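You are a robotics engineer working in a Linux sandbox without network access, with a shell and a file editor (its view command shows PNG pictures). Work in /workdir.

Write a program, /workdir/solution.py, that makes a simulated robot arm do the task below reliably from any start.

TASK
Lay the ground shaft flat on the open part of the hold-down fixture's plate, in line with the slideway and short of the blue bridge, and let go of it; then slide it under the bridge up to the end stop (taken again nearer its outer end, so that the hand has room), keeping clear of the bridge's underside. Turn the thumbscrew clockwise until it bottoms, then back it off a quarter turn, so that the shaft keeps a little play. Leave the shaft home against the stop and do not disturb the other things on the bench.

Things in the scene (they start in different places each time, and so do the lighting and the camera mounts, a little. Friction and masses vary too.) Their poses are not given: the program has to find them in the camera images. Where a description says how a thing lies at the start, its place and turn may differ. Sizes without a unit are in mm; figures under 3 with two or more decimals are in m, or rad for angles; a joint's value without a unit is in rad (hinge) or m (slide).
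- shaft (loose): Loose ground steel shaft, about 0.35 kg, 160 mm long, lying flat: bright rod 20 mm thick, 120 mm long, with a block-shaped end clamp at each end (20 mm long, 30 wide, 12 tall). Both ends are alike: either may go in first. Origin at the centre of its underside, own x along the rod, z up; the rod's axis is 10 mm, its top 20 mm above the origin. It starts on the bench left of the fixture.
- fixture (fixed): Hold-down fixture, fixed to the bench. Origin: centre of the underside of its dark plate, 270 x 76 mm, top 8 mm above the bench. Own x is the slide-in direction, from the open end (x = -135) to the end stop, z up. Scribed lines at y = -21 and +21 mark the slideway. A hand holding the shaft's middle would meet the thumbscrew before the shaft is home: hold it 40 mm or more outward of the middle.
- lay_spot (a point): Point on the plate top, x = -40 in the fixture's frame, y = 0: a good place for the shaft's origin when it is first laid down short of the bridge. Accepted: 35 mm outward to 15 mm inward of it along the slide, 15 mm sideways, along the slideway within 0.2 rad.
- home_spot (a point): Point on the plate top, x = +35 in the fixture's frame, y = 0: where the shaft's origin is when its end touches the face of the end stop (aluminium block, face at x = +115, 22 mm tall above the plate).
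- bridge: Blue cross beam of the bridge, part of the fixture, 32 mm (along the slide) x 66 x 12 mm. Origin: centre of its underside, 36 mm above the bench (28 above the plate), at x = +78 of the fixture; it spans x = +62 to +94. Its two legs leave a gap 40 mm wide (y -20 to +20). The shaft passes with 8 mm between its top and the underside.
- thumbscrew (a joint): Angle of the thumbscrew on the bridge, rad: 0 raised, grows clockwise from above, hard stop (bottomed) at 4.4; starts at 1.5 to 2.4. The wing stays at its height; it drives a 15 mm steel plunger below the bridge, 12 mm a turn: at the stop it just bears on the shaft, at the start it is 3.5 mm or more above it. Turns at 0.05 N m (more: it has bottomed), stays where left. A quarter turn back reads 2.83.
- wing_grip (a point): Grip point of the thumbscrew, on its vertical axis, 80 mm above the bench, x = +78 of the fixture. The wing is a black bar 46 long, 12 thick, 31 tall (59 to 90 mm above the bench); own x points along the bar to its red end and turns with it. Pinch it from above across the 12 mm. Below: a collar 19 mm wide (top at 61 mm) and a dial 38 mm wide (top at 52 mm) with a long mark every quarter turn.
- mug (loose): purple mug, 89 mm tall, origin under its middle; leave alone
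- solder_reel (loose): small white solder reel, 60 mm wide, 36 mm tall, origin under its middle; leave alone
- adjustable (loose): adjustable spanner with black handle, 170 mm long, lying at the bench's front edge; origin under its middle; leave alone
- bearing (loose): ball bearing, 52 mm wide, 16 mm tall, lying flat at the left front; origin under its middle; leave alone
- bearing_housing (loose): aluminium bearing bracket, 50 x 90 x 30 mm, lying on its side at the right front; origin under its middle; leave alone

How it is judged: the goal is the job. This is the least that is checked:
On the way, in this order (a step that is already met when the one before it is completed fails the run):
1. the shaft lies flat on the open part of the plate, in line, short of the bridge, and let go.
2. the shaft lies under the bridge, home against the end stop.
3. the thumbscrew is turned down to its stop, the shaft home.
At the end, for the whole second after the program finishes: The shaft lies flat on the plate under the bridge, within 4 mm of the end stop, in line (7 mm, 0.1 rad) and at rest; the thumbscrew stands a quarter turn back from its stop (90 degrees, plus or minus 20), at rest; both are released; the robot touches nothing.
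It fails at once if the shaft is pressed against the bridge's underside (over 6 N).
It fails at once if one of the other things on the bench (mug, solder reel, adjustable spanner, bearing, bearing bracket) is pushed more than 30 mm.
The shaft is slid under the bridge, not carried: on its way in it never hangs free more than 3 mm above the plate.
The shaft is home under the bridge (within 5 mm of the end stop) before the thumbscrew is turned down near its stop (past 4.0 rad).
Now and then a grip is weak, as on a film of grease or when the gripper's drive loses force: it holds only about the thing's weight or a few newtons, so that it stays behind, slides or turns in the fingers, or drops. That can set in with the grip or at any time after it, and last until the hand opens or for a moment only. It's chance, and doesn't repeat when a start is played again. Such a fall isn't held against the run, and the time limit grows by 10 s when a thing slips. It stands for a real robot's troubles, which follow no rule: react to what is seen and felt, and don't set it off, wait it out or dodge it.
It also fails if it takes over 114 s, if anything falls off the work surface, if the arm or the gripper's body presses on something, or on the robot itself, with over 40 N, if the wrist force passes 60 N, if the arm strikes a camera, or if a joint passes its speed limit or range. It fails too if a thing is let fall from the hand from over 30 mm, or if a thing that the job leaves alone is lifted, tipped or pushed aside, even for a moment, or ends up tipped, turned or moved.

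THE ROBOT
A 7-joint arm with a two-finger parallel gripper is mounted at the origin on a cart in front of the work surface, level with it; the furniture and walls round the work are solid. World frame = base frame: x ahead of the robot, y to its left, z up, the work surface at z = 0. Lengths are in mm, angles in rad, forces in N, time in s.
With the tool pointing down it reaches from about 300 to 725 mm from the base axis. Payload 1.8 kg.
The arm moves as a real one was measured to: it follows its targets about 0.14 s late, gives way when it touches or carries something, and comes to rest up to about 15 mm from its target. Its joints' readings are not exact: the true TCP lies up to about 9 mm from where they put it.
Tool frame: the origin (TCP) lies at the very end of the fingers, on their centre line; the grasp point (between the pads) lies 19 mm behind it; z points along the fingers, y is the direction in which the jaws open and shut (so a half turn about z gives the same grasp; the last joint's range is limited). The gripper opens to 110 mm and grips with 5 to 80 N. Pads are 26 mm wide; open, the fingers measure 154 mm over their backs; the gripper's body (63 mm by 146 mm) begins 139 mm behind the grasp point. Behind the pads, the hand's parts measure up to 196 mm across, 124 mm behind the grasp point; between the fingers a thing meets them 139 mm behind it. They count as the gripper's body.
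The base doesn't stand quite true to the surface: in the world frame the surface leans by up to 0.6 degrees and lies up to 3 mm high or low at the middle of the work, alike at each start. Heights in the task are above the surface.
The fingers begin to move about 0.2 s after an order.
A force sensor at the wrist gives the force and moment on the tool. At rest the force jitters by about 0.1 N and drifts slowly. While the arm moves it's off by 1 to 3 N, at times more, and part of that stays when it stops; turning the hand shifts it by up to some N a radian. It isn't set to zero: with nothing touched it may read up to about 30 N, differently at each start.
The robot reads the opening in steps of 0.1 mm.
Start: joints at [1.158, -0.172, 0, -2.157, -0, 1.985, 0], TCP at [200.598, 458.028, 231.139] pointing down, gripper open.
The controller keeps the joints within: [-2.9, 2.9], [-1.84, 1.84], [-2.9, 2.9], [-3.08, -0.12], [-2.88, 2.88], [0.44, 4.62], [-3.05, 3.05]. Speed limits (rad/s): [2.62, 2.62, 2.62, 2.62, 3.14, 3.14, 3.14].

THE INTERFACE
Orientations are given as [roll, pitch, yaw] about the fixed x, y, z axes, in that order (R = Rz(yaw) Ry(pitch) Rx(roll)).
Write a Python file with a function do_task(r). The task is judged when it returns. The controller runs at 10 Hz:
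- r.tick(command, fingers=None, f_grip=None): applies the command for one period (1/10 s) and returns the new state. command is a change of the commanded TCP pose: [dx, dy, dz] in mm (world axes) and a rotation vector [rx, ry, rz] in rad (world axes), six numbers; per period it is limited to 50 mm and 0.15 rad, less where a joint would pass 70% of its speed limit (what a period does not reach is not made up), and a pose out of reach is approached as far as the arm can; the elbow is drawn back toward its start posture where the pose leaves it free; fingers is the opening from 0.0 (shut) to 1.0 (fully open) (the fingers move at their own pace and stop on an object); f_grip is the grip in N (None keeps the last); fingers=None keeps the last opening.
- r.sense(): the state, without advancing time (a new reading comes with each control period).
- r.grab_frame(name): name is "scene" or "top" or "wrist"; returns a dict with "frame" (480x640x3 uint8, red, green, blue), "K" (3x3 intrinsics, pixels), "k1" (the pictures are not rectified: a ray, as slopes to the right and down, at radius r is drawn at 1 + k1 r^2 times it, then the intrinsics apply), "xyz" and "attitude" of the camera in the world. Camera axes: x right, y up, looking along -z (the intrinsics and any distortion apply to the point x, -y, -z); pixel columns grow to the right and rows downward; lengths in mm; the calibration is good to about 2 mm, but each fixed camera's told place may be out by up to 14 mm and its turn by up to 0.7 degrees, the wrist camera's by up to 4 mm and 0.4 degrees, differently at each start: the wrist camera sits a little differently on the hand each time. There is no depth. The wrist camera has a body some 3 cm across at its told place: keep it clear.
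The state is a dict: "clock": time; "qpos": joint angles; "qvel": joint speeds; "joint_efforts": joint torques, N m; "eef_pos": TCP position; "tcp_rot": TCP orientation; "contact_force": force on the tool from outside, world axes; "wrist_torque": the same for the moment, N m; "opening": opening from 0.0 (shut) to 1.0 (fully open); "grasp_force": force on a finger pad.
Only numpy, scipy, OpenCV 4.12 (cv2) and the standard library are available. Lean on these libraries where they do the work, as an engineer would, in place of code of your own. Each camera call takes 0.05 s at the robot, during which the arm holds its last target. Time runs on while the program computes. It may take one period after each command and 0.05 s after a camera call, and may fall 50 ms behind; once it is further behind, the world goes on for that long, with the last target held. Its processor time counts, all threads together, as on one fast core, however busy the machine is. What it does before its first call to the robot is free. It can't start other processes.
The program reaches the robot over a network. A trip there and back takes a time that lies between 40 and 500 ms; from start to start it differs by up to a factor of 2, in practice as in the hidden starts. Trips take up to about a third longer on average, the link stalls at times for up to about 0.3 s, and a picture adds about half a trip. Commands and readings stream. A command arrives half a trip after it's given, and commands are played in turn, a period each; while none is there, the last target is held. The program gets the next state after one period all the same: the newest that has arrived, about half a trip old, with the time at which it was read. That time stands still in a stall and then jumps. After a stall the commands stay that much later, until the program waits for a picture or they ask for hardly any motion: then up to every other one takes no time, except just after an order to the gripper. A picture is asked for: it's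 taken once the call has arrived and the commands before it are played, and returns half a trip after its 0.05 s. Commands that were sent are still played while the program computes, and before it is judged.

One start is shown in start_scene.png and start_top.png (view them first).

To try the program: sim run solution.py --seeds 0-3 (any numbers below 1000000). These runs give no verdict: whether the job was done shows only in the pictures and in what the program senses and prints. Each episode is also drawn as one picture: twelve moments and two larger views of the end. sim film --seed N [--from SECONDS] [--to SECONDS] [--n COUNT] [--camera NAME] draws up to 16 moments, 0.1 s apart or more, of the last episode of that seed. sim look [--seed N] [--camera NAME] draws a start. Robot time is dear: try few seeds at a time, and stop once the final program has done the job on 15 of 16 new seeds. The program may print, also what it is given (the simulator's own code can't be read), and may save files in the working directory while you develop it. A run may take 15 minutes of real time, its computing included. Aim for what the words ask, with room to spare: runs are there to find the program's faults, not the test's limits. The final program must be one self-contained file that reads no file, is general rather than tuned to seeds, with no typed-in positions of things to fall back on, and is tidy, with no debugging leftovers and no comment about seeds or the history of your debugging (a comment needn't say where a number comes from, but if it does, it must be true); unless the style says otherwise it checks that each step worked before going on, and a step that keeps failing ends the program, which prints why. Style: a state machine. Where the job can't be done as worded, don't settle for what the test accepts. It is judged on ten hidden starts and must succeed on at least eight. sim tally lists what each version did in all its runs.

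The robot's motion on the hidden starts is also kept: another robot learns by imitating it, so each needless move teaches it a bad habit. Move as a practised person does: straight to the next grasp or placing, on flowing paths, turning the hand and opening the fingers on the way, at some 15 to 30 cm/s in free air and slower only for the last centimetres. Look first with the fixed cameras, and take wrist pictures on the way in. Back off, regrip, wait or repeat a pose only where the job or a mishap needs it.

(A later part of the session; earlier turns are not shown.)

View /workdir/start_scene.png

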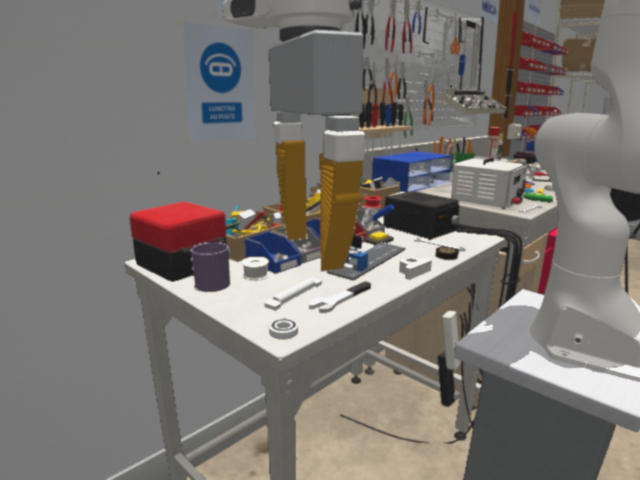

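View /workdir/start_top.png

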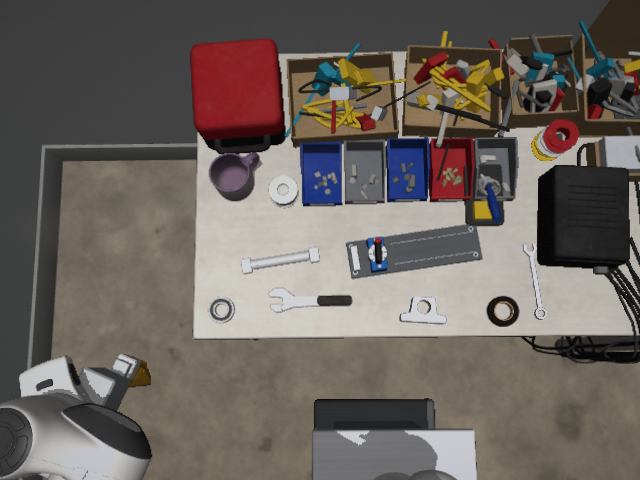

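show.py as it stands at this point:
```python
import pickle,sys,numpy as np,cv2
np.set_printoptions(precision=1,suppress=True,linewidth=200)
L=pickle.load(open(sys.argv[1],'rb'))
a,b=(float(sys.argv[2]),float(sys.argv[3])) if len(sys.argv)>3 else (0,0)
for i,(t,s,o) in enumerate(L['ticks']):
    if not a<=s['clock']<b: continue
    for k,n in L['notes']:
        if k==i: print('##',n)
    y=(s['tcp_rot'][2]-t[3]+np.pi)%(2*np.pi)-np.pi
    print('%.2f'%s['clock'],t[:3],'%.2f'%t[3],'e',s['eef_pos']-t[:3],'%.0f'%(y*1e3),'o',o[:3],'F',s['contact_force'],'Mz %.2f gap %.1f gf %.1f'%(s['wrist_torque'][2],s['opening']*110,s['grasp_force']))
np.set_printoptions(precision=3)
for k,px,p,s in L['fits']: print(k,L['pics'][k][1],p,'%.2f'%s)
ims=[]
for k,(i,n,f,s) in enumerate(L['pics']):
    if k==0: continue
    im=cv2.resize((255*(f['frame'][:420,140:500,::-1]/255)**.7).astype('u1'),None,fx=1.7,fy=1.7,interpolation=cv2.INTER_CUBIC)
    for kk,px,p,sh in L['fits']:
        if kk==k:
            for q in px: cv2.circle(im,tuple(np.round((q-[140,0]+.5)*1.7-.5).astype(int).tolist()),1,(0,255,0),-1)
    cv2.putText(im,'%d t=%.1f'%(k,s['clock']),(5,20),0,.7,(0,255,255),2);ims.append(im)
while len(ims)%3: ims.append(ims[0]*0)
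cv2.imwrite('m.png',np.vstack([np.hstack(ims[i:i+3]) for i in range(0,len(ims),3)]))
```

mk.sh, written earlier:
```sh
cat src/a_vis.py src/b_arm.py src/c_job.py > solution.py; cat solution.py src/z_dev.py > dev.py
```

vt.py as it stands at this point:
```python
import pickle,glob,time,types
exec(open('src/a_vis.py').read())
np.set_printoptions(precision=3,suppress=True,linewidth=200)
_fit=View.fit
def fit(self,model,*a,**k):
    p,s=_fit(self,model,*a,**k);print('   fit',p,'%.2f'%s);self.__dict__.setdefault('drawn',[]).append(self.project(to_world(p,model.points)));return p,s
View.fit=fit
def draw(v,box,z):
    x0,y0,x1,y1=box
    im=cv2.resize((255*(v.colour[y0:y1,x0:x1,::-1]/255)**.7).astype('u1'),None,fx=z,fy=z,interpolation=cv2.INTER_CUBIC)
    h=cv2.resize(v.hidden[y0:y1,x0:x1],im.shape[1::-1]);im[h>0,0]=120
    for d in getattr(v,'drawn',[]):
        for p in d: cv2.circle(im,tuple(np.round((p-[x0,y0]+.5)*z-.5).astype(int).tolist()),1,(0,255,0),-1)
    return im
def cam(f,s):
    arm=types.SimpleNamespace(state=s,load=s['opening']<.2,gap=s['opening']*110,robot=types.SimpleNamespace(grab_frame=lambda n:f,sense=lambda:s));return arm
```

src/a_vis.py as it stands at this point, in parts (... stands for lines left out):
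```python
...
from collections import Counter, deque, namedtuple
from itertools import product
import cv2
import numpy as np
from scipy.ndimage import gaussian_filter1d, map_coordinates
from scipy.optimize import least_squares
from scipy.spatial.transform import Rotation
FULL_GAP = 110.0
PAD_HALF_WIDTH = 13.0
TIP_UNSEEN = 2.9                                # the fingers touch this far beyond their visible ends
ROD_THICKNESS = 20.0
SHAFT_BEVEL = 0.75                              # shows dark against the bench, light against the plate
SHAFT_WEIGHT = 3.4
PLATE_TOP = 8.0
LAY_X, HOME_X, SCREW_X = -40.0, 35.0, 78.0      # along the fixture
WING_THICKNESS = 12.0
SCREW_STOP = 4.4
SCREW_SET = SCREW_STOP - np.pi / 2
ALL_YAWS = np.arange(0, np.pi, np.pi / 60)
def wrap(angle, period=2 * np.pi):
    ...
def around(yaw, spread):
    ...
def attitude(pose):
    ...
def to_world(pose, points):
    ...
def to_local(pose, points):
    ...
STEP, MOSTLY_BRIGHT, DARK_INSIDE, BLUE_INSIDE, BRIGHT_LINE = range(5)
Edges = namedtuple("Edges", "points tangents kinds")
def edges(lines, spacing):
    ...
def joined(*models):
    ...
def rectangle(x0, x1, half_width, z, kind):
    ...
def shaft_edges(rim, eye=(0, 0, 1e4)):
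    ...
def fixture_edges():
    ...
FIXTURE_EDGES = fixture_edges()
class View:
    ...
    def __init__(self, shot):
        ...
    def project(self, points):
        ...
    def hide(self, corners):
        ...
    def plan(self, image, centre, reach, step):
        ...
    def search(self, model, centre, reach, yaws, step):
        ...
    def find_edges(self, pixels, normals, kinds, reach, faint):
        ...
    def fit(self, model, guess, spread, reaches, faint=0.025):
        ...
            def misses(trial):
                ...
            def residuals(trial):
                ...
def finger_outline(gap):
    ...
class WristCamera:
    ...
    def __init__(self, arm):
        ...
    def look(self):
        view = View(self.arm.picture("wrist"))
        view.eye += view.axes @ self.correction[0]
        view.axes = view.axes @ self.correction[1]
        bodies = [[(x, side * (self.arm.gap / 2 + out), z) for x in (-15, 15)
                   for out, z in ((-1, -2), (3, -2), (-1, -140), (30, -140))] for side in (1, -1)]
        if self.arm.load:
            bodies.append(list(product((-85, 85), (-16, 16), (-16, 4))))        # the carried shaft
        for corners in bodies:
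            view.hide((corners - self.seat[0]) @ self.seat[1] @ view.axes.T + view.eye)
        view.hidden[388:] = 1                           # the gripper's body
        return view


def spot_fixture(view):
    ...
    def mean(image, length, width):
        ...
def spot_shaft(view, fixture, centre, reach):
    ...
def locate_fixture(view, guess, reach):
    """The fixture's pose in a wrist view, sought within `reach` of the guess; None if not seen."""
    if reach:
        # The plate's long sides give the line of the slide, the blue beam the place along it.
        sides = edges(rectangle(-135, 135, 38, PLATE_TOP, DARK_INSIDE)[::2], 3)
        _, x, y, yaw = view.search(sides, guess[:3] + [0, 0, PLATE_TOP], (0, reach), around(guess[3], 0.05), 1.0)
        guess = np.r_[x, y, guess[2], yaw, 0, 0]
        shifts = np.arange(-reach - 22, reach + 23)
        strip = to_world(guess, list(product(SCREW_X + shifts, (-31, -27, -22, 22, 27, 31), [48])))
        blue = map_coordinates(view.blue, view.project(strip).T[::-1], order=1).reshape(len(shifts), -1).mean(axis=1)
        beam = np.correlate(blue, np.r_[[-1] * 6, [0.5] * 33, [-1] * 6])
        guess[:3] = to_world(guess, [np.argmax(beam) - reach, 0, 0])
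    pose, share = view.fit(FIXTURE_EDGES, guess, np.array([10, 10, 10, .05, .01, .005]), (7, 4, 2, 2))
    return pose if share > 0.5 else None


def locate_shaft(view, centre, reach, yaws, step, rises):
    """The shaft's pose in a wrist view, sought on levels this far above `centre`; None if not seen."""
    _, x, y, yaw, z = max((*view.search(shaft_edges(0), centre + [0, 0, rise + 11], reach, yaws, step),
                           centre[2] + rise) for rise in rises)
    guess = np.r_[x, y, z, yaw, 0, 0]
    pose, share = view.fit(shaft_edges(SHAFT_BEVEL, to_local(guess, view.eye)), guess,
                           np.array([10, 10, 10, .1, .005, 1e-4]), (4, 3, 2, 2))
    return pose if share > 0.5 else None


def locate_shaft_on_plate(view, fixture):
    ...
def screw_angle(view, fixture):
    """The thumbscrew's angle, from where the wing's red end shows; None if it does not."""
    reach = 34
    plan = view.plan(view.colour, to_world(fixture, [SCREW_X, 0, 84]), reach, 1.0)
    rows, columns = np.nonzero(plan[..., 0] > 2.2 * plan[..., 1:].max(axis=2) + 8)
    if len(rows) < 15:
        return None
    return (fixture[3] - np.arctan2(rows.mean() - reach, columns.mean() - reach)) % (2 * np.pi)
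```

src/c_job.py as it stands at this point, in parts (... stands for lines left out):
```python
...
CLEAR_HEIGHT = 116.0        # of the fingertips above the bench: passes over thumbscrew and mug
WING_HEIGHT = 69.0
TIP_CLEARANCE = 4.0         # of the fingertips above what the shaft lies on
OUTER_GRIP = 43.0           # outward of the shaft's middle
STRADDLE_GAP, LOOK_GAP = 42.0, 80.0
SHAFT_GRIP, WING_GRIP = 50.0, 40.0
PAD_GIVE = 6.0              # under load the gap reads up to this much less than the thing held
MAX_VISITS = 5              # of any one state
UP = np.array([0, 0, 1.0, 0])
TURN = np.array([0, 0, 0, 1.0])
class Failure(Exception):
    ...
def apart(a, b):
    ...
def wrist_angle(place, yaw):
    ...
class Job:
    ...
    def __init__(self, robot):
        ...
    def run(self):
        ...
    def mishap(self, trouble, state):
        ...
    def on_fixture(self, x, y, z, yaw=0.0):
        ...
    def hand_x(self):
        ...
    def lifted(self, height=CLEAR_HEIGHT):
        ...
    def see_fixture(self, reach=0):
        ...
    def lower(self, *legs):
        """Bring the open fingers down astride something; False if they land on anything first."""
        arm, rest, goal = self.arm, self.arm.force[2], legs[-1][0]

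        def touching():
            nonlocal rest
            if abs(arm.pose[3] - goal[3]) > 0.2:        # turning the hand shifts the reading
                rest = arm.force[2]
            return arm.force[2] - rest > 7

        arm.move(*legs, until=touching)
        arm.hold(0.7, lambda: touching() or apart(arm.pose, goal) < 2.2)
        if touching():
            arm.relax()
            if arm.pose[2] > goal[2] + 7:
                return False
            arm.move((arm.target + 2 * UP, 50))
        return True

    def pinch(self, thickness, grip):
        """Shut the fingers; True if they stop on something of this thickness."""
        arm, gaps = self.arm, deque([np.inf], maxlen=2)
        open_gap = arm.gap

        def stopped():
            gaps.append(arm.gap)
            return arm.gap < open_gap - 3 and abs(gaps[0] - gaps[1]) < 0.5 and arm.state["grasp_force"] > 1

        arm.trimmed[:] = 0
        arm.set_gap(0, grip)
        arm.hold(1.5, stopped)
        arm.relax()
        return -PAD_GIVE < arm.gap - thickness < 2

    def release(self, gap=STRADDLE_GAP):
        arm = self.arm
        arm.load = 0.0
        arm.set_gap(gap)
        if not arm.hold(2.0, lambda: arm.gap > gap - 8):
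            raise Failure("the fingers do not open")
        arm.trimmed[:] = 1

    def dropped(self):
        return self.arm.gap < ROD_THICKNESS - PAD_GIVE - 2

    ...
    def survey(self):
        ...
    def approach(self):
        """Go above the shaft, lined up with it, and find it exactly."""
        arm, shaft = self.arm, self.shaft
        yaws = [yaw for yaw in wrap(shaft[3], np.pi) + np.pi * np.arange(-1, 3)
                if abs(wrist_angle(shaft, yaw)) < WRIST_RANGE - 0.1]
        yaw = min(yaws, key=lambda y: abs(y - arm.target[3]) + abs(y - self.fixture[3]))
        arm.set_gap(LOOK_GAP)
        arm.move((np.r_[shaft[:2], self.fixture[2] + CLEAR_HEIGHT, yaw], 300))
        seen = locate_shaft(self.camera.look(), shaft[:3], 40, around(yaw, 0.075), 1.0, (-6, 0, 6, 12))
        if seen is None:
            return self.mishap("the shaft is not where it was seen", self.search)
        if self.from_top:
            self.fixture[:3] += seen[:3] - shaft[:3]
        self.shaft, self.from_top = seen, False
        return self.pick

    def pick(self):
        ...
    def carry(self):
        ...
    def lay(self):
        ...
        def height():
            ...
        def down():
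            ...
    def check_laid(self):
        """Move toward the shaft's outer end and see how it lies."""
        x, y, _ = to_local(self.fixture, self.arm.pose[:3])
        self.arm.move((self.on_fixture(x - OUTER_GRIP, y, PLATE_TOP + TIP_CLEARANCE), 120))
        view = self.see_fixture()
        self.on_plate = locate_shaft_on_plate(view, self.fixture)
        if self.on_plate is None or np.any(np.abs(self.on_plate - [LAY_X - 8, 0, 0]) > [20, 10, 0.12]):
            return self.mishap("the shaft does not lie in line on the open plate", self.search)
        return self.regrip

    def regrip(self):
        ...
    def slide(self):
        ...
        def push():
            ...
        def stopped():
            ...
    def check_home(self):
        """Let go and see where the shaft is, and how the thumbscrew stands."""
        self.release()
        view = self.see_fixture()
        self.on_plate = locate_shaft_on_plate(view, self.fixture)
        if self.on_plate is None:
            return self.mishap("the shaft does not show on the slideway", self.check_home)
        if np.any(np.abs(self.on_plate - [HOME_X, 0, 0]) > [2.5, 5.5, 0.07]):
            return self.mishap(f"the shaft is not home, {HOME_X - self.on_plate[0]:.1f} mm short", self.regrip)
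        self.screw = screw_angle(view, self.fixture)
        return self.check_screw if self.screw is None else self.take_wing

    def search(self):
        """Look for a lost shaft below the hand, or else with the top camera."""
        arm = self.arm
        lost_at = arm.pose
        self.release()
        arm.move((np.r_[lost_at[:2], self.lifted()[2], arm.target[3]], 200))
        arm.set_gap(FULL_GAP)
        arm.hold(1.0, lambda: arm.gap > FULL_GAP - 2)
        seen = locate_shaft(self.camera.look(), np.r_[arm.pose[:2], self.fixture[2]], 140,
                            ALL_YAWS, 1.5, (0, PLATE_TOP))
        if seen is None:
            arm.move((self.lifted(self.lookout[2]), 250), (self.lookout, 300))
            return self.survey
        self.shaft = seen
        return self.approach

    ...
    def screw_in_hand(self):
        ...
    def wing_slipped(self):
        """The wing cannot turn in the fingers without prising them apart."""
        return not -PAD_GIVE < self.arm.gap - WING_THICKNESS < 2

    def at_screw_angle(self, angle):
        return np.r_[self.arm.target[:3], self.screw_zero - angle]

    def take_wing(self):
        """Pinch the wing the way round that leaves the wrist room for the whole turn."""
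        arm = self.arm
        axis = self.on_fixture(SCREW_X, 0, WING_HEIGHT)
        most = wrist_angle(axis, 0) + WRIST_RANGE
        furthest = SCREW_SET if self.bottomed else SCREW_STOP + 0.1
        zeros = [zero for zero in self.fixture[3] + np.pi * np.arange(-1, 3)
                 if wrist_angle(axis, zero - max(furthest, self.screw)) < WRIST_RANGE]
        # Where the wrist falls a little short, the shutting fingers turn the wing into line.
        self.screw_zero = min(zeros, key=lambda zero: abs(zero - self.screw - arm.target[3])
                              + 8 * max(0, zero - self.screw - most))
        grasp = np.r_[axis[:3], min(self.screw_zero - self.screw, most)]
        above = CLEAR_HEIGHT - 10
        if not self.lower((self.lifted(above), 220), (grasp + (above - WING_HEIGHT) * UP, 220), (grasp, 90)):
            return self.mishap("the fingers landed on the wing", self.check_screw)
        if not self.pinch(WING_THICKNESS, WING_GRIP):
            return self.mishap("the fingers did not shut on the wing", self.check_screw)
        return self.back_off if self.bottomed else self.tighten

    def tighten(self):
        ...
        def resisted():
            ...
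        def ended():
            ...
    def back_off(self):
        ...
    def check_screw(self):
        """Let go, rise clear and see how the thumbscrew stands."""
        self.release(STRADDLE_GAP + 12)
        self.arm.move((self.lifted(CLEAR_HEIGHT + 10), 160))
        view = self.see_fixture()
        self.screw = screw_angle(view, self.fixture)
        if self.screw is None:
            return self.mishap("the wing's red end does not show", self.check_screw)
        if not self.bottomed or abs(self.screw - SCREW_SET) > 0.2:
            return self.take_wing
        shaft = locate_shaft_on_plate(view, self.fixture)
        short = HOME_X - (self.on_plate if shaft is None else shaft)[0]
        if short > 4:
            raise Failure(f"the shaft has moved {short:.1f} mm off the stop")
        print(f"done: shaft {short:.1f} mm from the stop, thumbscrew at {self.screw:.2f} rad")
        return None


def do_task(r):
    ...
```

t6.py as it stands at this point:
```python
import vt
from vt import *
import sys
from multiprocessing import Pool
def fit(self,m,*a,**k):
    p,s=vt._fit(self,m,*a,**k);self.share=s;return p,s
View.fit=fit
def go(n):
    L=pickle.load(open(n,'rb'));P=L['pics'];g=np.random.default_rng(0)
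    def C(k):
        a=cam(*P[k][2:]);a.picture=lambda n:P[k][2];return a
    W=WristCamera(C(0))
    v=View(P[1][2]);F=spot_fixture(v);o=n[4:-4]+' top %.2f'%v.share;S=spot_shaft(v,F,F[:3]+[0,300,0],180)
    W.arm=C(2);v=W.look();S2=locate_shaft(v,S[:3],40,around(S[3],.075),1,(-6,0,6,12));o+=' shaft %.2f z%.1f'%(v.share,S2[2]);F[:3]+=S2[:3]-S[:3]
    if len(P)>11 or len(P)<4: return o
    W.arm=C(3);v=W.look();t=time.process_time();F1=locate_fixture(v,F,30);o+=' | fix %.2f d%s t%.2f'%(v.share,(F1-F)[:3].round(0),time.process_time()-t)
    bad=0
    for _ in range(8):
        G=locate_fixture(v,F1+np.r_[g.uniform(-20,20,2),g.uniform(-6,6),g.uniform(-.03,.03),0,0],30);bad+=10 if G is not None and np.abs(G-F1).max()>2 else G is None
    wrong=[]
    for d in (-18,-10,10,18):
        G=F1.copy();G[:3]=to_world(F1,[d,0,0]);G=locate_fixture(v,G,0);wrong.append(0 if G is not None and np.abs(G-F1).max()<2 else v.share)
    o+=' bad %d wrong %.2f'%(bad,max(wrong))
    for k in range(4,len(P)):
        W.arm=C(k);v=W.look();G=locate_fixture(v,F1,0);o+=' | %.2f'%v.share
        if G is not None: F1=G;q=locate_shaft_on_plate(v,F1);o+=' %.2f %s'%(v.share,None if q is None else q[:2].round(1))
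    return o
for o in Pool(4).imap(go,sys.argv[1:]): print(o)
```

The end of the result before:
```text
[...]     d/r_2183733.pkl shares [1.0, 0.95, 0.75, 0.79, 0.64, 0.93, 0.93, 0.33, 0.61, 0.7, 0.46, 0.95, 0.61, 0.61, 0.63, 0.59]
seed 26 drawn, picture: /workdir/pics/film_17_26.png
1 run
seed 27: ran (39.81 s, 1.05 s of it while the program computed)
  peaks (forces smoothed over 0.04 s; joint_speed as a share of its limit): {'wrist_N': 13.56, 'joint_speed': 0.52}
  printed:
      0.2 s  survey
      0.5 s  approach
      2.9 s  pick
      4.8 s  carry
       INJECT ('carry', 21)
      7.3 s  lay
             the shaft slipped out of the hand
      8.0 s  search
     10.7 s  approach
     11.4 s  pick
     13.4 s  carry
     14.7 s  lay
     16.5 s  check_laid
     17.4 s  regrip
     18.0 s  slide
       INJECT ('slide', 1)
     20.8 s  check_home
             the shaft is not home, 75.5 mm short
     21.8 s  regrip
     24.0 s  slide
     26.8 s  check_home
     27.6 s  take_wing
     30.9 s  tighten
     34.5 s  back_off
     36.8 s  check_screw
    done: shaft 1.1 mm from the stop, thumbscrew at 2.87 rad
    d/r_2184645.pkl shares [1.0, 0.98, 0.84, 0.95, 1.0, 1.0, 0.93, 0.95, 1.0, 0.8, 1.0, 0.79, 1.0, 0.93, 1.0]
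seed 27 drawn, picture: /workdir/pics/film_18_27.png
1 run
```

```bash
cd /workdir; python3 show.py d/r_2182707.pkl 18.6 27 | cut -c1-130| awk 'NR%2||/##/||/wrist/'; cp m.png m2.png; python3 show.py d/r_2183733.pkl 0 0
```

View /workdir/m.png

View /workdir/m2.png

```text
18.62 [ 504.4 -171.8   16.1] 1.50 e [-0.5  2.1 -0.5] -4 o [ 1.1 -4.8  1.9] F [-0.7 -0.5  2.3] Mz -0.01 gap 16.5 gf 50.0
##  18.7 s  slide
18.93 [ 502.9 -169.5   15.2] 1.49 e [ 1.1 -0.3  0.4] -0 o [-5.3 -1.3  6. ] F [-1.1 -0.7  2.5] Mz -0.02 gap 16.5 gf 50.0
19.12 [ 502.9 -165.8   15. ] 1.49 e [ 1.2 -4.   0.5] 1 o [-5.6 -0.7  6.3] F [-0.9 -1.5  3.6] Mz -0.06 gap 16.5 gf 50.0
19.33 [ 503.5 -157.7   15. ] 1.49 e [  0.5 -11.9   0.6] 1 o [-5.4  0.   6.3] F [-1.  -2.   2.7] Mz -0.03 gap 16.5 gf 50.0
19.52 [ 504.4 -146.1   14.9] 1.49 e [ -0.2 -19.3   0.6] 2 o [-4.7  2.1  6.3] F [-1.3 -1.4  2.7] Mz -0.02 gap 16.5 gf 50.0
##    INJECT ('slide', 9)
19.61 [ 504.9 -139.5   14.9] 1.49 e [ -0.5 -22.7   0.7] 2 o [-4.7  2.5  6.3] F [-0.3 -2.2  2.5] Mz -0.01 gap 16.5 gf 50.0
19.82 [ 505.9 -125.6   14.8] 1.49 e [ -0.6 -24.9   0.8] 0 o [-5.4  1.1  6.3] F [-1.8 -1.4  2.3] Mz -0.01 gap 16.5 gf 50.0
20.02 [ 507.  -112.4   14.7] 1.49 e [ -0.9 -25.9   0.7] -3 o [-6.1 -0.4  6.3] F [-1.2 -2.3  2.5] Mz -0.03 gap 21.1 gf 0.0
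20.23 [ 507.8 -101.5   14.6] 1.49 e [ -2.2 -23.3  -0.5] -2 o [-6.3 -0.6  6.3] F [-1.5 -1.4  4.2] Mz -0.02 gap 23.9 gf 0.5
20.43 [508.4 -94.2  14.6] 1.49 e [ -2.2 -18.4  -0.2] 0 o [-6.  -0.1  6.3] F [-1.1 -1.8  1.7] Mz -0.02 gap 24.0 gf 0.1
20.63 [508.6 -91.5  14.5] 1.49 e [ -1.5 -10.2  -0.3] 1 o [-5.6 -0.2  5.8] F [-1.3 -1.4  1.9] Mz -0.02 gap 24.0 gf 0.1
20.82 [508.7 -90.   14.5] 1.49 e [-1.1 -5.5 -0.3] 1 o [-5.5 -0.2  5.7] F [-0.3 -1.5  1.9] Mz -0.03 gap 24.0 gf 0.1
21.03 [508.9 -87.   14.5] 1.49 e [-1.2 -7.3 -0.3] 0 o [-5.5 -0.5  5.6] F [-0.8 -1.5  2.4] Mz -0.03 gap 24.0 gf 0.2
21.12 [509.1 -84.1  14.5] 1.49 e [ -1.4 -10.1  -0.3] 0 o [-5.8 -0.3  6.2] F [-1.  -1.8  2.4] Mz -0.02 gap 24.0 gf 0.2
21.43 [509.4 -81.1  14.5] 1.49 e [-1.1 -9.  -0.3] -1 o [-5.8 -0.2  6.3] F [-1.1 -1.6  2.5] Mz -0.02 gap 24.0 gf 0.3
##  21.5 s  check_home
21.73 [508.3 -89.5  14.2] 1.49 e [0.  1.7 0.1] -0 o [-5.5 -2.   5. ] F [-1.2 -1.9  1.9] Mz -0.02 gap 24.0 gf 0.1
21.93 [508.3 -89.5  14.2] 1.49 e [0.2 5.4 0.1] -0 o [-4.3 -3.5  3.2] F [-1.  -1.2  2.3] Mz -0.02 gap 24.0 gf 0.1
22.11 [508.3 -89.5  14.2] 1.49 e [0.3 6.3 0.1] -1 o [-2.6 -4.8  2.2] F [-0.6 -0.9  2.1] Mz -0.01 gap 24.0 gf 0.2
##          the shaft is not home, 27.6 mm short
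##  22.8 s  regrip
23.00 [508.5 -92.1  14.4] 1.50 e [-0.8  4.9 -0.3] -3 o [ 2.1 -5.4 -0.8] F [-2.4  0.2  4.7] Mz -0.01 gap 42.0 gf 1.3
23.20 [ 509.8 -108.9   15.6] 1.52 e [-2.1 21.6 -1.6] -23 o [ 1.8 -4.7 -1.1] F [-2.2  0.4  4.5] Mz -0.01 gap 42.0 gf 1.3
23.41 [ 511.  -124.3   16.8] 1.54 e [-2.8 30.4 -1.9] -32 o [ 1.8 -5.2 -1.1] F [-1.4 -1.1  1.9] Mz -0.02 gap 42.0 gf 0.0
23.61 [ 511.1 -125.8   16.9] 1.54 e [-2.6 12.2 -0.9] -17 o [ 3.5 -3.5 -1. ] F [-0.9 -1.6  2. ] Mz -0.02 gap 42.0 gf 0.0
23.81 [ 511.1 -125.8   16.9] 1.54 e [-1.3 -0.3 -0.8] -7 o [ 3.3 -2.8 -1.2] F [-0.9 -1.7  2.1] Mz -0.02 gap 42.0 gf 0.0
24.01 [ 511.1 -125.8   16.9] 1.54 e [-0.5 -0.8 -1. ] -8 o [ 0.7 -2.   3.1] F [-0.7 -1.2  2. ] Mz -0.02 gap 42.0 gf 0.0
24.21 [ 511.1 -125.8   16.9] 1.54 e [-0.3 -0.9 -0.8] -3 o [-1.4 -1.3  5. ] F [-1.  -1.1  1.8] Mz -0.03 gap 42.0 gf 0.0
24.41 [ 511.1 -125.8   16.9] 1.54 e [-1.  -0.7 -0.8] -1 o [-2.3 -1.   4.9] F [-0.9 -1.4  1.6] Mz -0.02 gap 16.5 gf 49.9
##  24.5 s  slide
24.69 [ 506.9 -125.9   15.7] 1.50 e [ 3.2 -0.6  0.4] 33 o [-4.6  1.1  6.2] F [-0.8 -1.3  1.7] Mz -0.03 gap 16.5 gf 49.9
24.90 [ 506.4 -117.3   15.5] 1.49 e [ 3.6 -9.3  0.5] 43 o [-4.7  1.3  6.3] F [-0.8 -0.9  3. ] Mz 0.02 gap 16.5 gf 49.9
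25.10 [ 507.5 -103.8   15.4] 1.49 e [  1.1 -22.1   0.6] 16 o [-4.8  0.9  6.3] F [-0.4 -2.4  2.4] Mz 0.01 gap 16.5 gf 49.9
25.30 [508.1 -95.9  15.4] 1.49 e [ -0.6 -23.3   0.6] 1 o [-5.   1.   6.3] F [-1.1 -2.9  2.1] Mz -0.01 gap 16.5 gf 49.9
25.51 [508.2 -94.2  15.4] 1.49 e [ -0.5 -12.1   0.6] -1 o [-5.2 -1.1  5.7] F [-1.3 -2.6  3.6] Mz -0.01 gap 16.5 gf 49.9
25.70 [508.5 -91.2  15.3] 1.49 e [-0.4 -8.2  0.6] 0 o [-4.7 -2.   4.5] F [-0.9 -1.5  3.2] Mz -0.01 gap 16.5 gf 49.9
25.89 [508.7 -88.2  15.3] 1.49 e [ -0.6 -10.2   0.6] -2 o [-4.3 -2.2  3.6] F [-1.  -2.4  4. ] Mz -0.00 gap 16.5 gf 49.9
26.10 [508.9 -85.3  15.3] 1.49 e [ -0.4 -11.    0.6] -2 o [-4.6 -1.3  4.5] F [-1.4 -2.6  4.1] Mz -0.01 gap 16.5 gf 49.9
26.30 [509.2 -82.3  15.3] 1.49 e [ -0.1 -11.    0.6] -1 o [-4.9 -0.1  5.4] F [-1.4 -2.6  3.8] Mz -0.01 gap 16.5 gf 49.9
##  26.3 s  check_home
26.39 [509.1 -93.3  15.9] 1.49 e [ 0.3  1.5 -0. ] 0 o [-3.  -1.7  3.6] F [-0.9 -2.3  3.1] Mz -0.00 gap 16.5 gf 49.9
26.59 [509.1 -93.3  15.9] 1.49 e [0.6 4.7 0. ] 0 o [-2.5 -3.2  3. ] F [-1.  -1.1  3.7] Mz -0.01 gap 16.5 gf 49.9
26.80 [509.1 -93.3  15.9] 1.49 e [0.4 3.5 0. ] -1 o [-1.5 -3.9  2.4] F [-0.9 -0.8  1.9] Mz -0.03 gap 25.6 gf 0.0
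0 wrist [200.192 461.789 229.716   1.16    0.     -3.141] 1.00
2 wrist [517.685 254.373   2.527   0.952   0.     -0.   ] 0.59
3 wrist [519.081 255.815   4.31    0.956   0.     -0.   ] 0.79
4 wrist [518.837 256.04    3.11    0.953  -0.     -0.   ] 0.71
5 wrist [509.158 -89.534   4.175   1.497  -0.001  -0.003] 0.97
6 wrist [508.716 -90.061   4.89    1.495   0.006  -0.005] 0.97
6 wrist [ 508.591 -130.459   13.145    1.496    0.006   -0.005] 1.00
7 wrist [508.648 -89.996   4.646   1.493   0.005  -0.007] 0.73
7 wrist [512.548 -82.849  12.638   1.538   0.005  -0.007] 0.69
8 wrist [508.641 -89.893   4.526   1.493   0.002  -0.009] 0.82
8 wrist [512.134 -62.532  12.481   1.478   0.002  -0.009] 1.00
9 wrist [508.644 -89.92    4.343   1.493   0.002  -0.01 ] 0.80
9 wrist [511.96  -55.548  12.279   1.49    0.002  -0.01 ] 1.00
10 wrist [508.587 -88.42    3.991   1.494  -0.001  -0.012] 0.95
11 wrist [508.979 -88.805   3.036   1.496  -0.006  -0.013] 0.90
11 wrist [512.351 -55.369  11.243   1.488  -0.006  -0.013] 1.00
0 wrist [199.452 454.935 231.792   1.156   0.     -3.141] 1.00
1 top [486.709 -26.132  -0.004   1.656  -0.     -0.   ] 0.95
2 wrist [448.321 335.023   4.696   2.767   0.     -0.   ] 0.75
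3 wrist [460.92  281.972  10.982   2.648  -0.     -0.   ] 0.79
4 wrist [460.98  282.776  11.      2.65    0.     -0.   ] 0.64
5 wrist [511.696 -34.19    4.122   1.662   0.001  -0.004] 0.93
6 wrist [511.398 -34.147   4.487   1.661   0.011  -0.005] 0.93
6 wrist [515.114 -69.033  12.866   1.675   0.011  -0.005] 0.33
7 wrist [513.719 -70.49   24.845   1.656  -0.     -0.   ] 0.61
8 wrist [514.747 -68.852  24.391   1.675  -0.     -0.   ] 0.70
9 wrist [543.788 -44.665  -6.374   1.707  -0.     -0.   ] 0.46
10 top [486.633 -26.137  -0.004   1.656  -0.     -0.   ] 0.95
11 wrist [546.398 -85.173   3.318   1.57    0.      0.   ] 0.61
12 wrist [546.738 -85.077   4.517   1.615  -0.      0.   ] 0.61
13 wrist [546.43  -85.215   4.728   1.613  -0.      0.   ] 0.63
14 wrist [546.506 -85.105   4.587   1.615   0.      0.   ] 0.59
```

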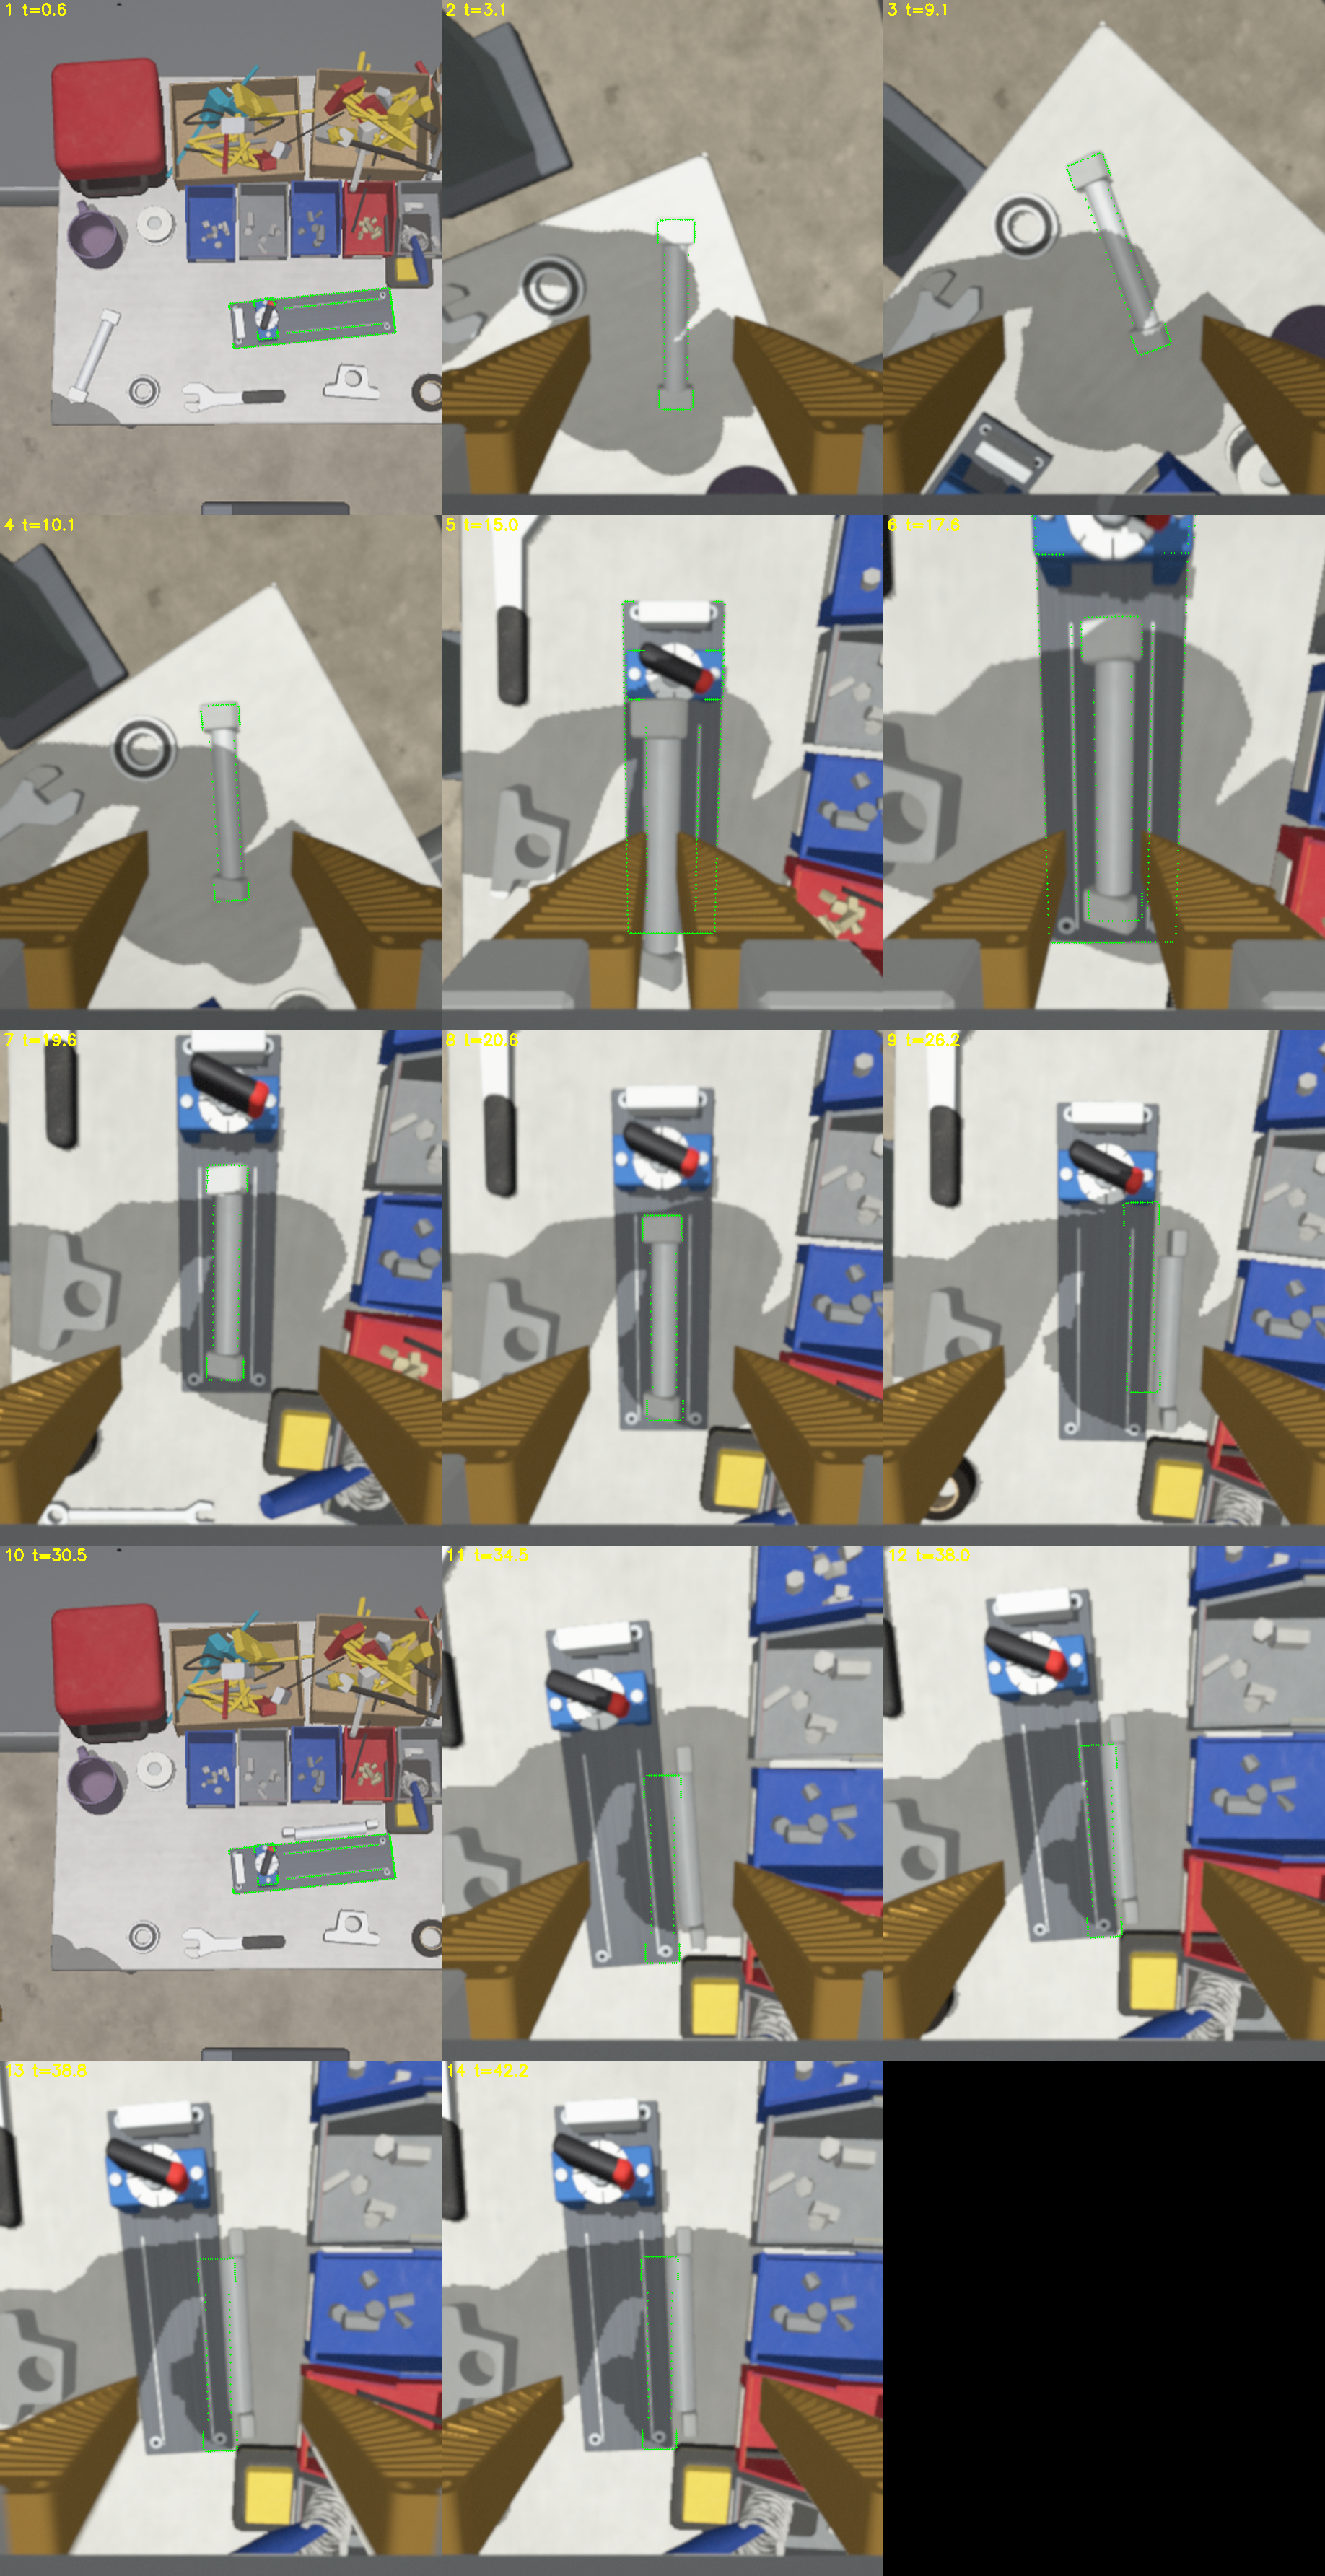

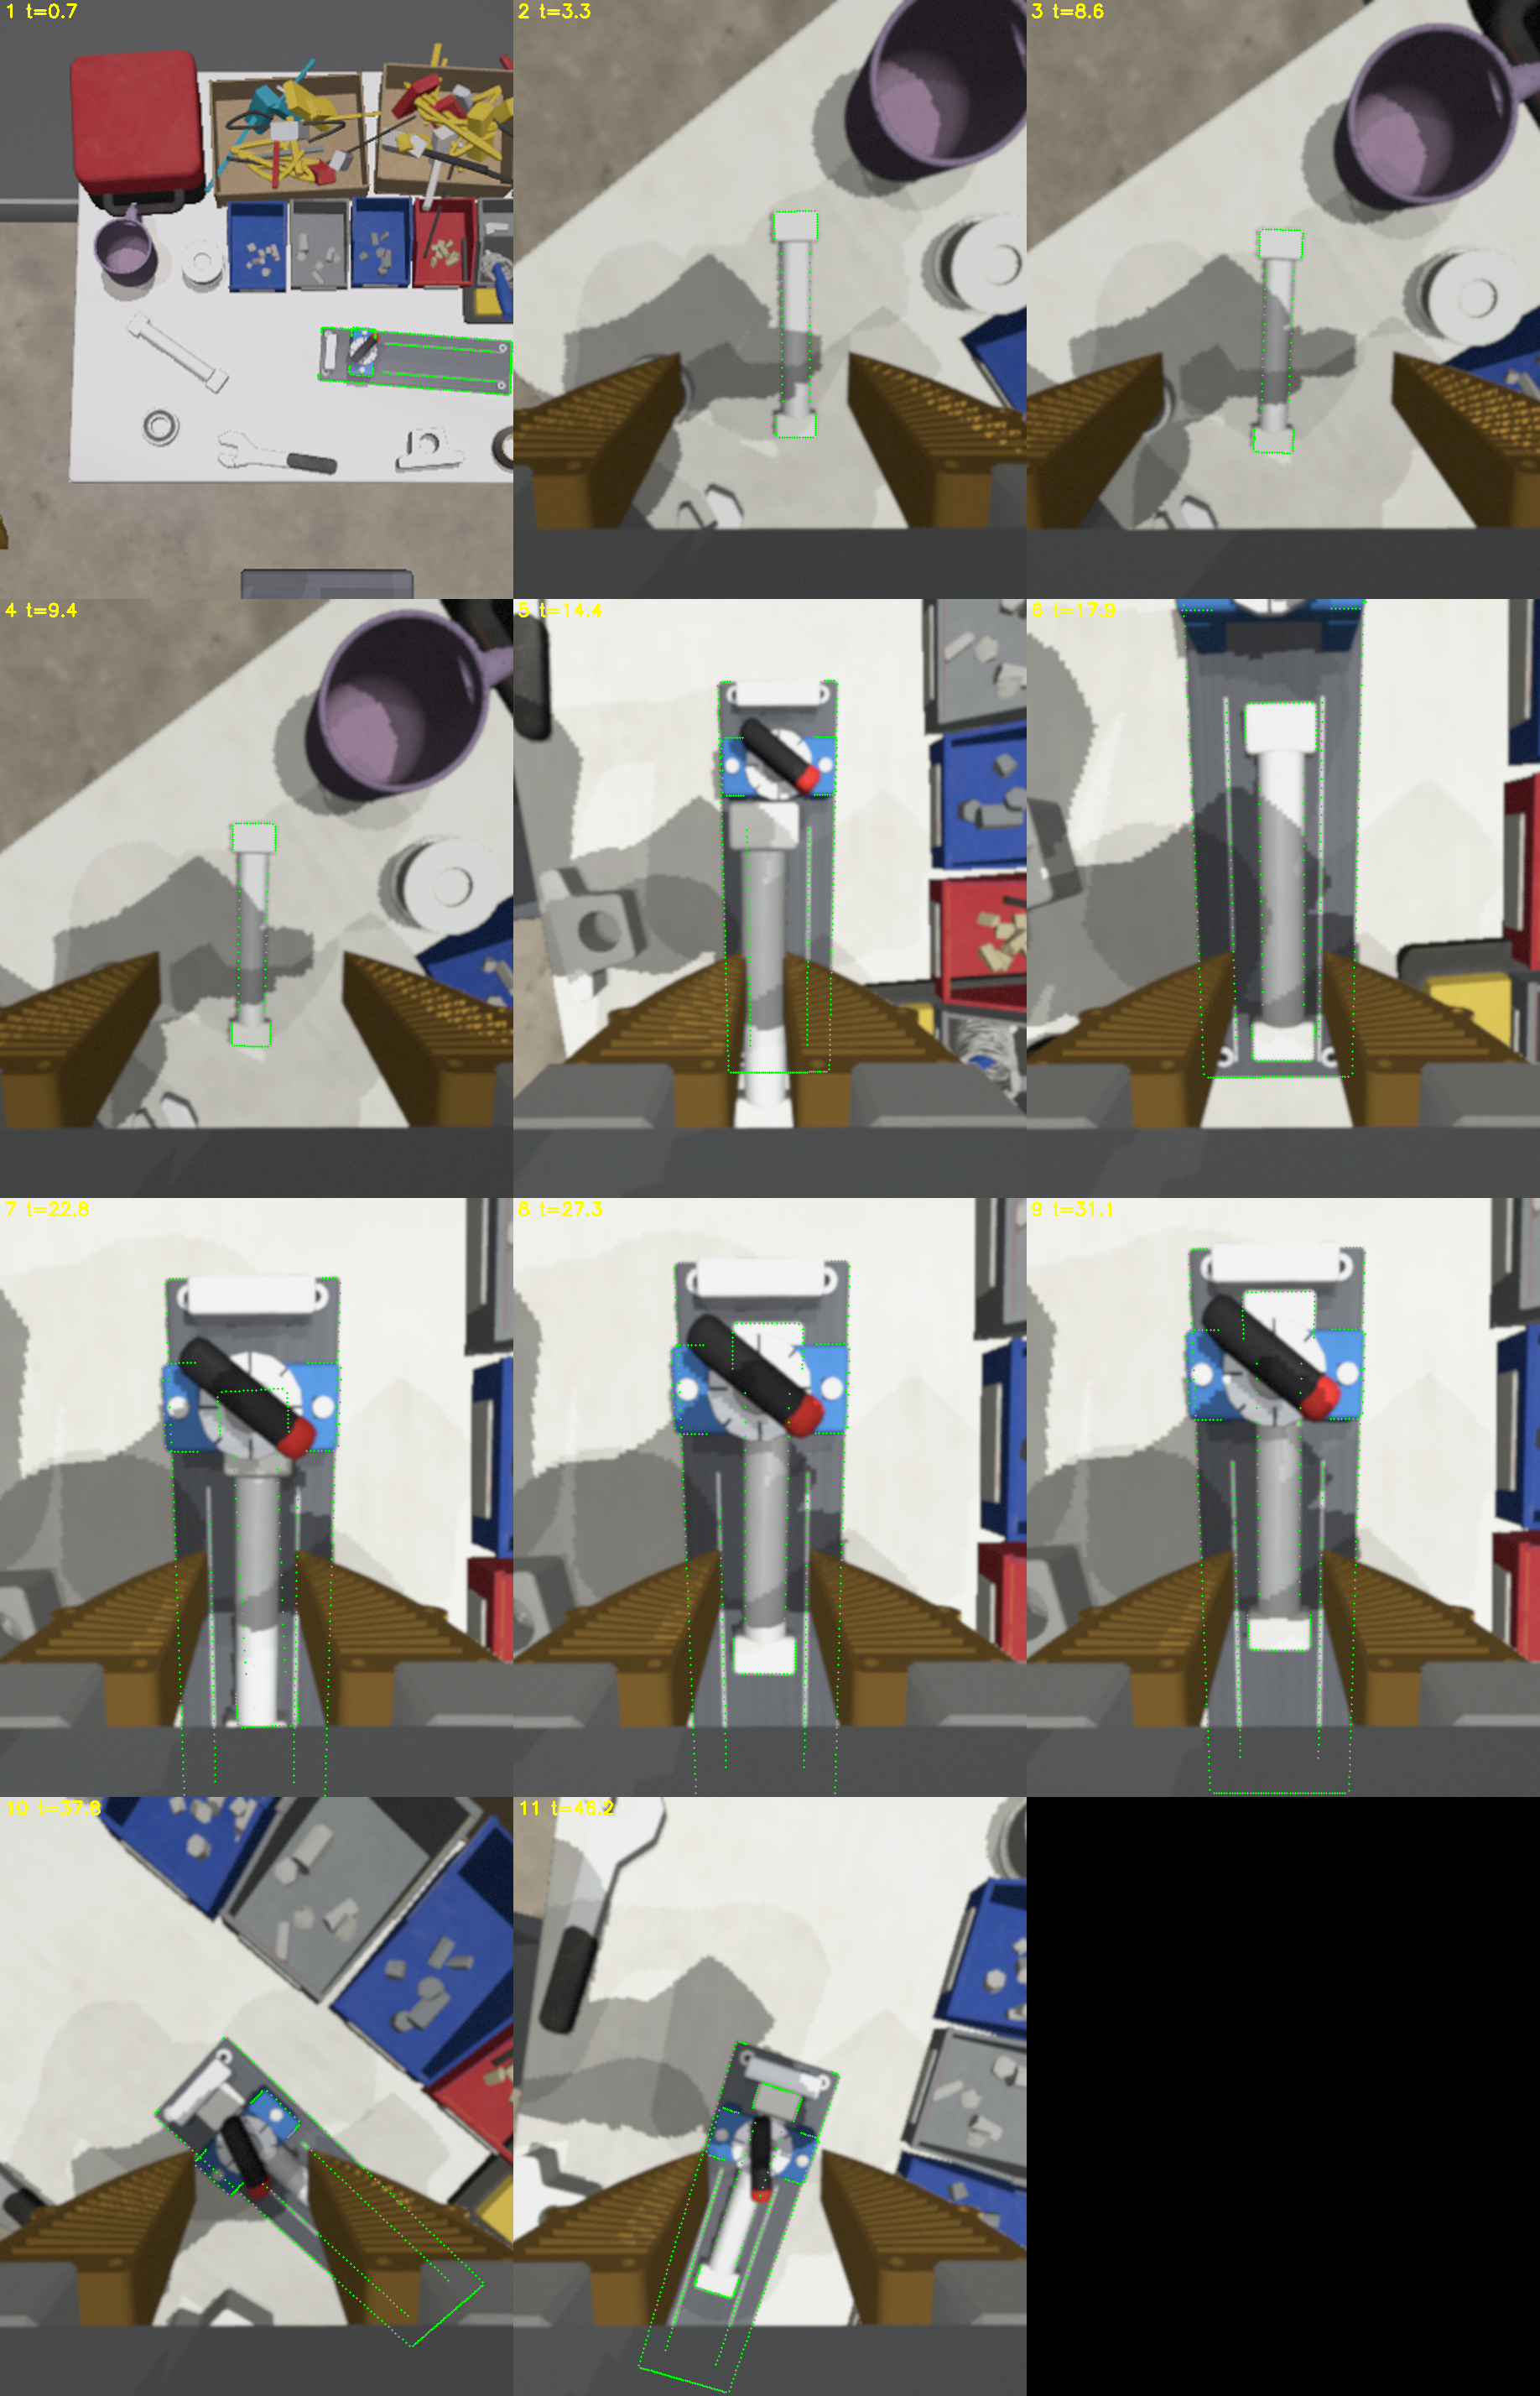

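```bash
cd /workdir; python3 - <<'E'
def rep(s,a,b):
    assert a in s,a
    return s.replace(a,b)
s=open('src/a_vis.py').read()
s=rep(s,"        view.hidden[388:] = 1                           # the gripper's body\n","")
s=rep(s,"        if self.arm.load:\n","        bodies.append(list(product((-26, 26), (-90, 90), (-158,))))             # the gripper's body\n        if self.arm.load:\n")
s=rep(s,"(7, 4, 2, 2))\n    return pose if share > 0.5 ","(7, 4, 2, 2))\n    return pose if share > 0.58 ")
s=rep(s,"yaws, step, rises):","yaws, step, rises, least_share):")
s=rep(s,"(4, 3, 2, 2))\n    return pose if share > 0.5 ","(4, 3, 2, 2))\n    return pose if share > least_share ")
a=s.index("    reach = 34\n");b=s.index("    if len(rows) < 15")
s=s[:a]+'''    reach = 30
    red = (view.colour[..., 0] > 1.9 * view.colour[..., 1:].max(axis=2) + 8) & (view.hidden == 0)
    rows, columns = np.nonzero(view.plan(red.astype(np.uint8), to_world(fixture, [SCREW_X, 0, 84]), reach, 1.0))
'''+s[b:]
open('src/a_vis.py','w').write(s)
s=open('src/c_job.py').read()
s=rep(s,"(-6, 0, 6, 12))","(-6, 0, 6, 12), 0.35)").replace("(0, PLATE_TOP))","(0, PLATE_TOP), 0.55)")
s=rep(s,'''        arm.relax()
        return self.check_home

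''','''        arm.relax()
        if self.hand_x() > end + 4.5:
            return self.mishap("the fingers slid along the rod", self.step_back)
        return self.check_home

    def step_back(self):
        """Let go and move outward, to bring the end of a shaft that stayed behind into view."""
        self.release()
        self.arm.move((self.on_fixture(self.hand_x() - 45, 0, PLATE_TOP + TIP_CLEARANCE), 120))
        return self.check_home

''')
s=rep(s,'''        view = self.see_fixture()
        self.on_plate = locate_shaft_on_plate(view, self.fixture)
        if self.on_plate is None:
''','''        view = self.see_fixture()
        self.screw = screw_angle(view, self.fixture)
        self.on_plate = locate_shaft_on_plate(view, self.fixture)
        if self.on_plate is None:
''')
s=rep(s,'''        self.screw = screw_angle(view, self.fixture)
        return self.check_screw if self.screw is None else self.take_wing''','''        return self.take_wing''')
s=rep(s,'''self.regrip)
        return self.take_wing''','''self.regrip)
        if self.screw is None:
            return self.mishap("the wing's red end does not show", self.look_at_wing)
        return self.take_wing''')
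s=rep(s,'''    def take_wing(self):''','''    def look_at_wing(self):
        """Go above the wing for a better view of it."""
        self.arm.move((self.lifted(), 220), (self.on_fixture(SCREW_X - 20, 0, CLEAR_HEIGHT + 10), 200))
        return self.check_screw

    def take_wing(self):''')
s=rep(s,'''does not show", self.check_screw)''','''does not show", self.look_at_wing)''')
a=s.index("    def pinch(");b=s.index("    def release(")
s=s[:a]+'''    def pinch(self, thickness, grip):
        """Shut the fingers, anew if they grip feebly; True if they hold something of this thickness."""
        arm, gaps = self.arm, deque([np.inf], maxlen=2)

        def stopped():
            gaps.append(arm.gap)
            return arm.gap < STRADDLE_GAP - 8 and abs(gaps[0] - gaps[1]) < 0.5 and arm.state["grasp_force"] > 1

        for tries_left in (1, 0):
            arm.trimmed[:] = 0
            arm.set_gap(0, grip)
            arm.hold(1.5, stopped)
            arm.relax()
            if not -PAD_GIVE < arm.gap - thickness < 2:
                return False
            if not tries_left or arm.hold(0.3, lambda: arm.state["grasp_force"] > grip / 2):
                return True
            print("         the grip is weak: taking hold again")
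            self.release()

'''+s[b:]
open('src/c_job.py','w').write(s)
E
sed -i 's/(-6,0,6,12))/(-6,0,6,12),.35)/' t6.py; cat > t8.py <<'E'
import vt
from vt import *
import sys
View.fit=vt._fit
for n in sys.argv[1:]:
    L=pickle.load(open(n,'rb'));P=L['pics']
    if len(P)!=7: continue
    def C(k):
        a=cam(*P[k][2:]);a.picture=lambda n:P[k][2];return a
    W=WristCamera(C(0));W.arm=C(2);v=W.look();col=v.grey[340:440,310:330].mean(1);col2=np.abs(np.diff(np.log(col)))
    o='%s body edge %d mask %d'%(n,340+np.nonzero(col2>.08)[0].max(),np.nonzero(v.hidden[:,320])[0].min())
    for k in (5,6):
        W.arm=C(k);v=W.look();F=[f for f in L['fits'] if f[0]==k][0][2];pl=v.plan(v.colour,to_world(F,[78,0,84]),30,1.);r=(pl[...,0]-8)/(pl[...,1:].max(2)+.01)
        fing=v.colour[300:340,100:200];fr=np.percentile((fing[...,0]-8)/fing[...,1],90)
        o+=' | ang %.2f n %d red %.1f finger %.1f'%(screw_angle(v,F),(r>1.9).sum(),np.sort(r.ravel())[-40],fr)
    print(o)
E
python3 t8.py d/r_*.pkl; sh mk.sh
```

```text
d/r_2171395.pkl body edge 398 mask 377 | ang 1.76 n 100 red 6.3 finger 1.4 | ang 2.85 n 92 red 5.5 finger 1.4
d/r_2171399.pkl body edge 396 mask 375 | ang 1.99 n 100 red 3.1 finger 1.4 | ang 2.85 n 87 red 4.3 finger 1.4
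d/r_2177105.pkl body edge 393 mask 369 | ang 1.81 n 96 red 5.5 finger 1.2 | ang 2.88 n 69 red 4.2 finger 1.2
d/r_2177137.pkl body edge 403 mask 382 | ang 1.54 n 78 red 2.7 finger 1.2 | ang 2.85 n 74 red 3.2 finger 1.2
d/r_2179194.pkl body edge 390 mask 371 | ang 2.15 n 89 red 3.4 finger 1.2 | ang 2.89 n 75 red 3.7 finger 1.2
d/r_2179204.pkl body edge 386 mask 365 | ang 2.41 n 98 red 5.6 finger 1.3 | ang 2.89 n 77 red 4.5 finger 1.3
Traceback (most recent call last):
  File "/workdir/t8.py", line 11, in <module>
    o='%s body edge %d mask %d'%(n,340+np.nonzero(col2>.08)[0].max(),np.nonzero(v.hidden[:,320])[0].min())
                                       ~~~~~~~~~~~~~~~~~~~~~~~~~~~^^
ValueError: zero-size array to reduction operation maximum which has no identity
```

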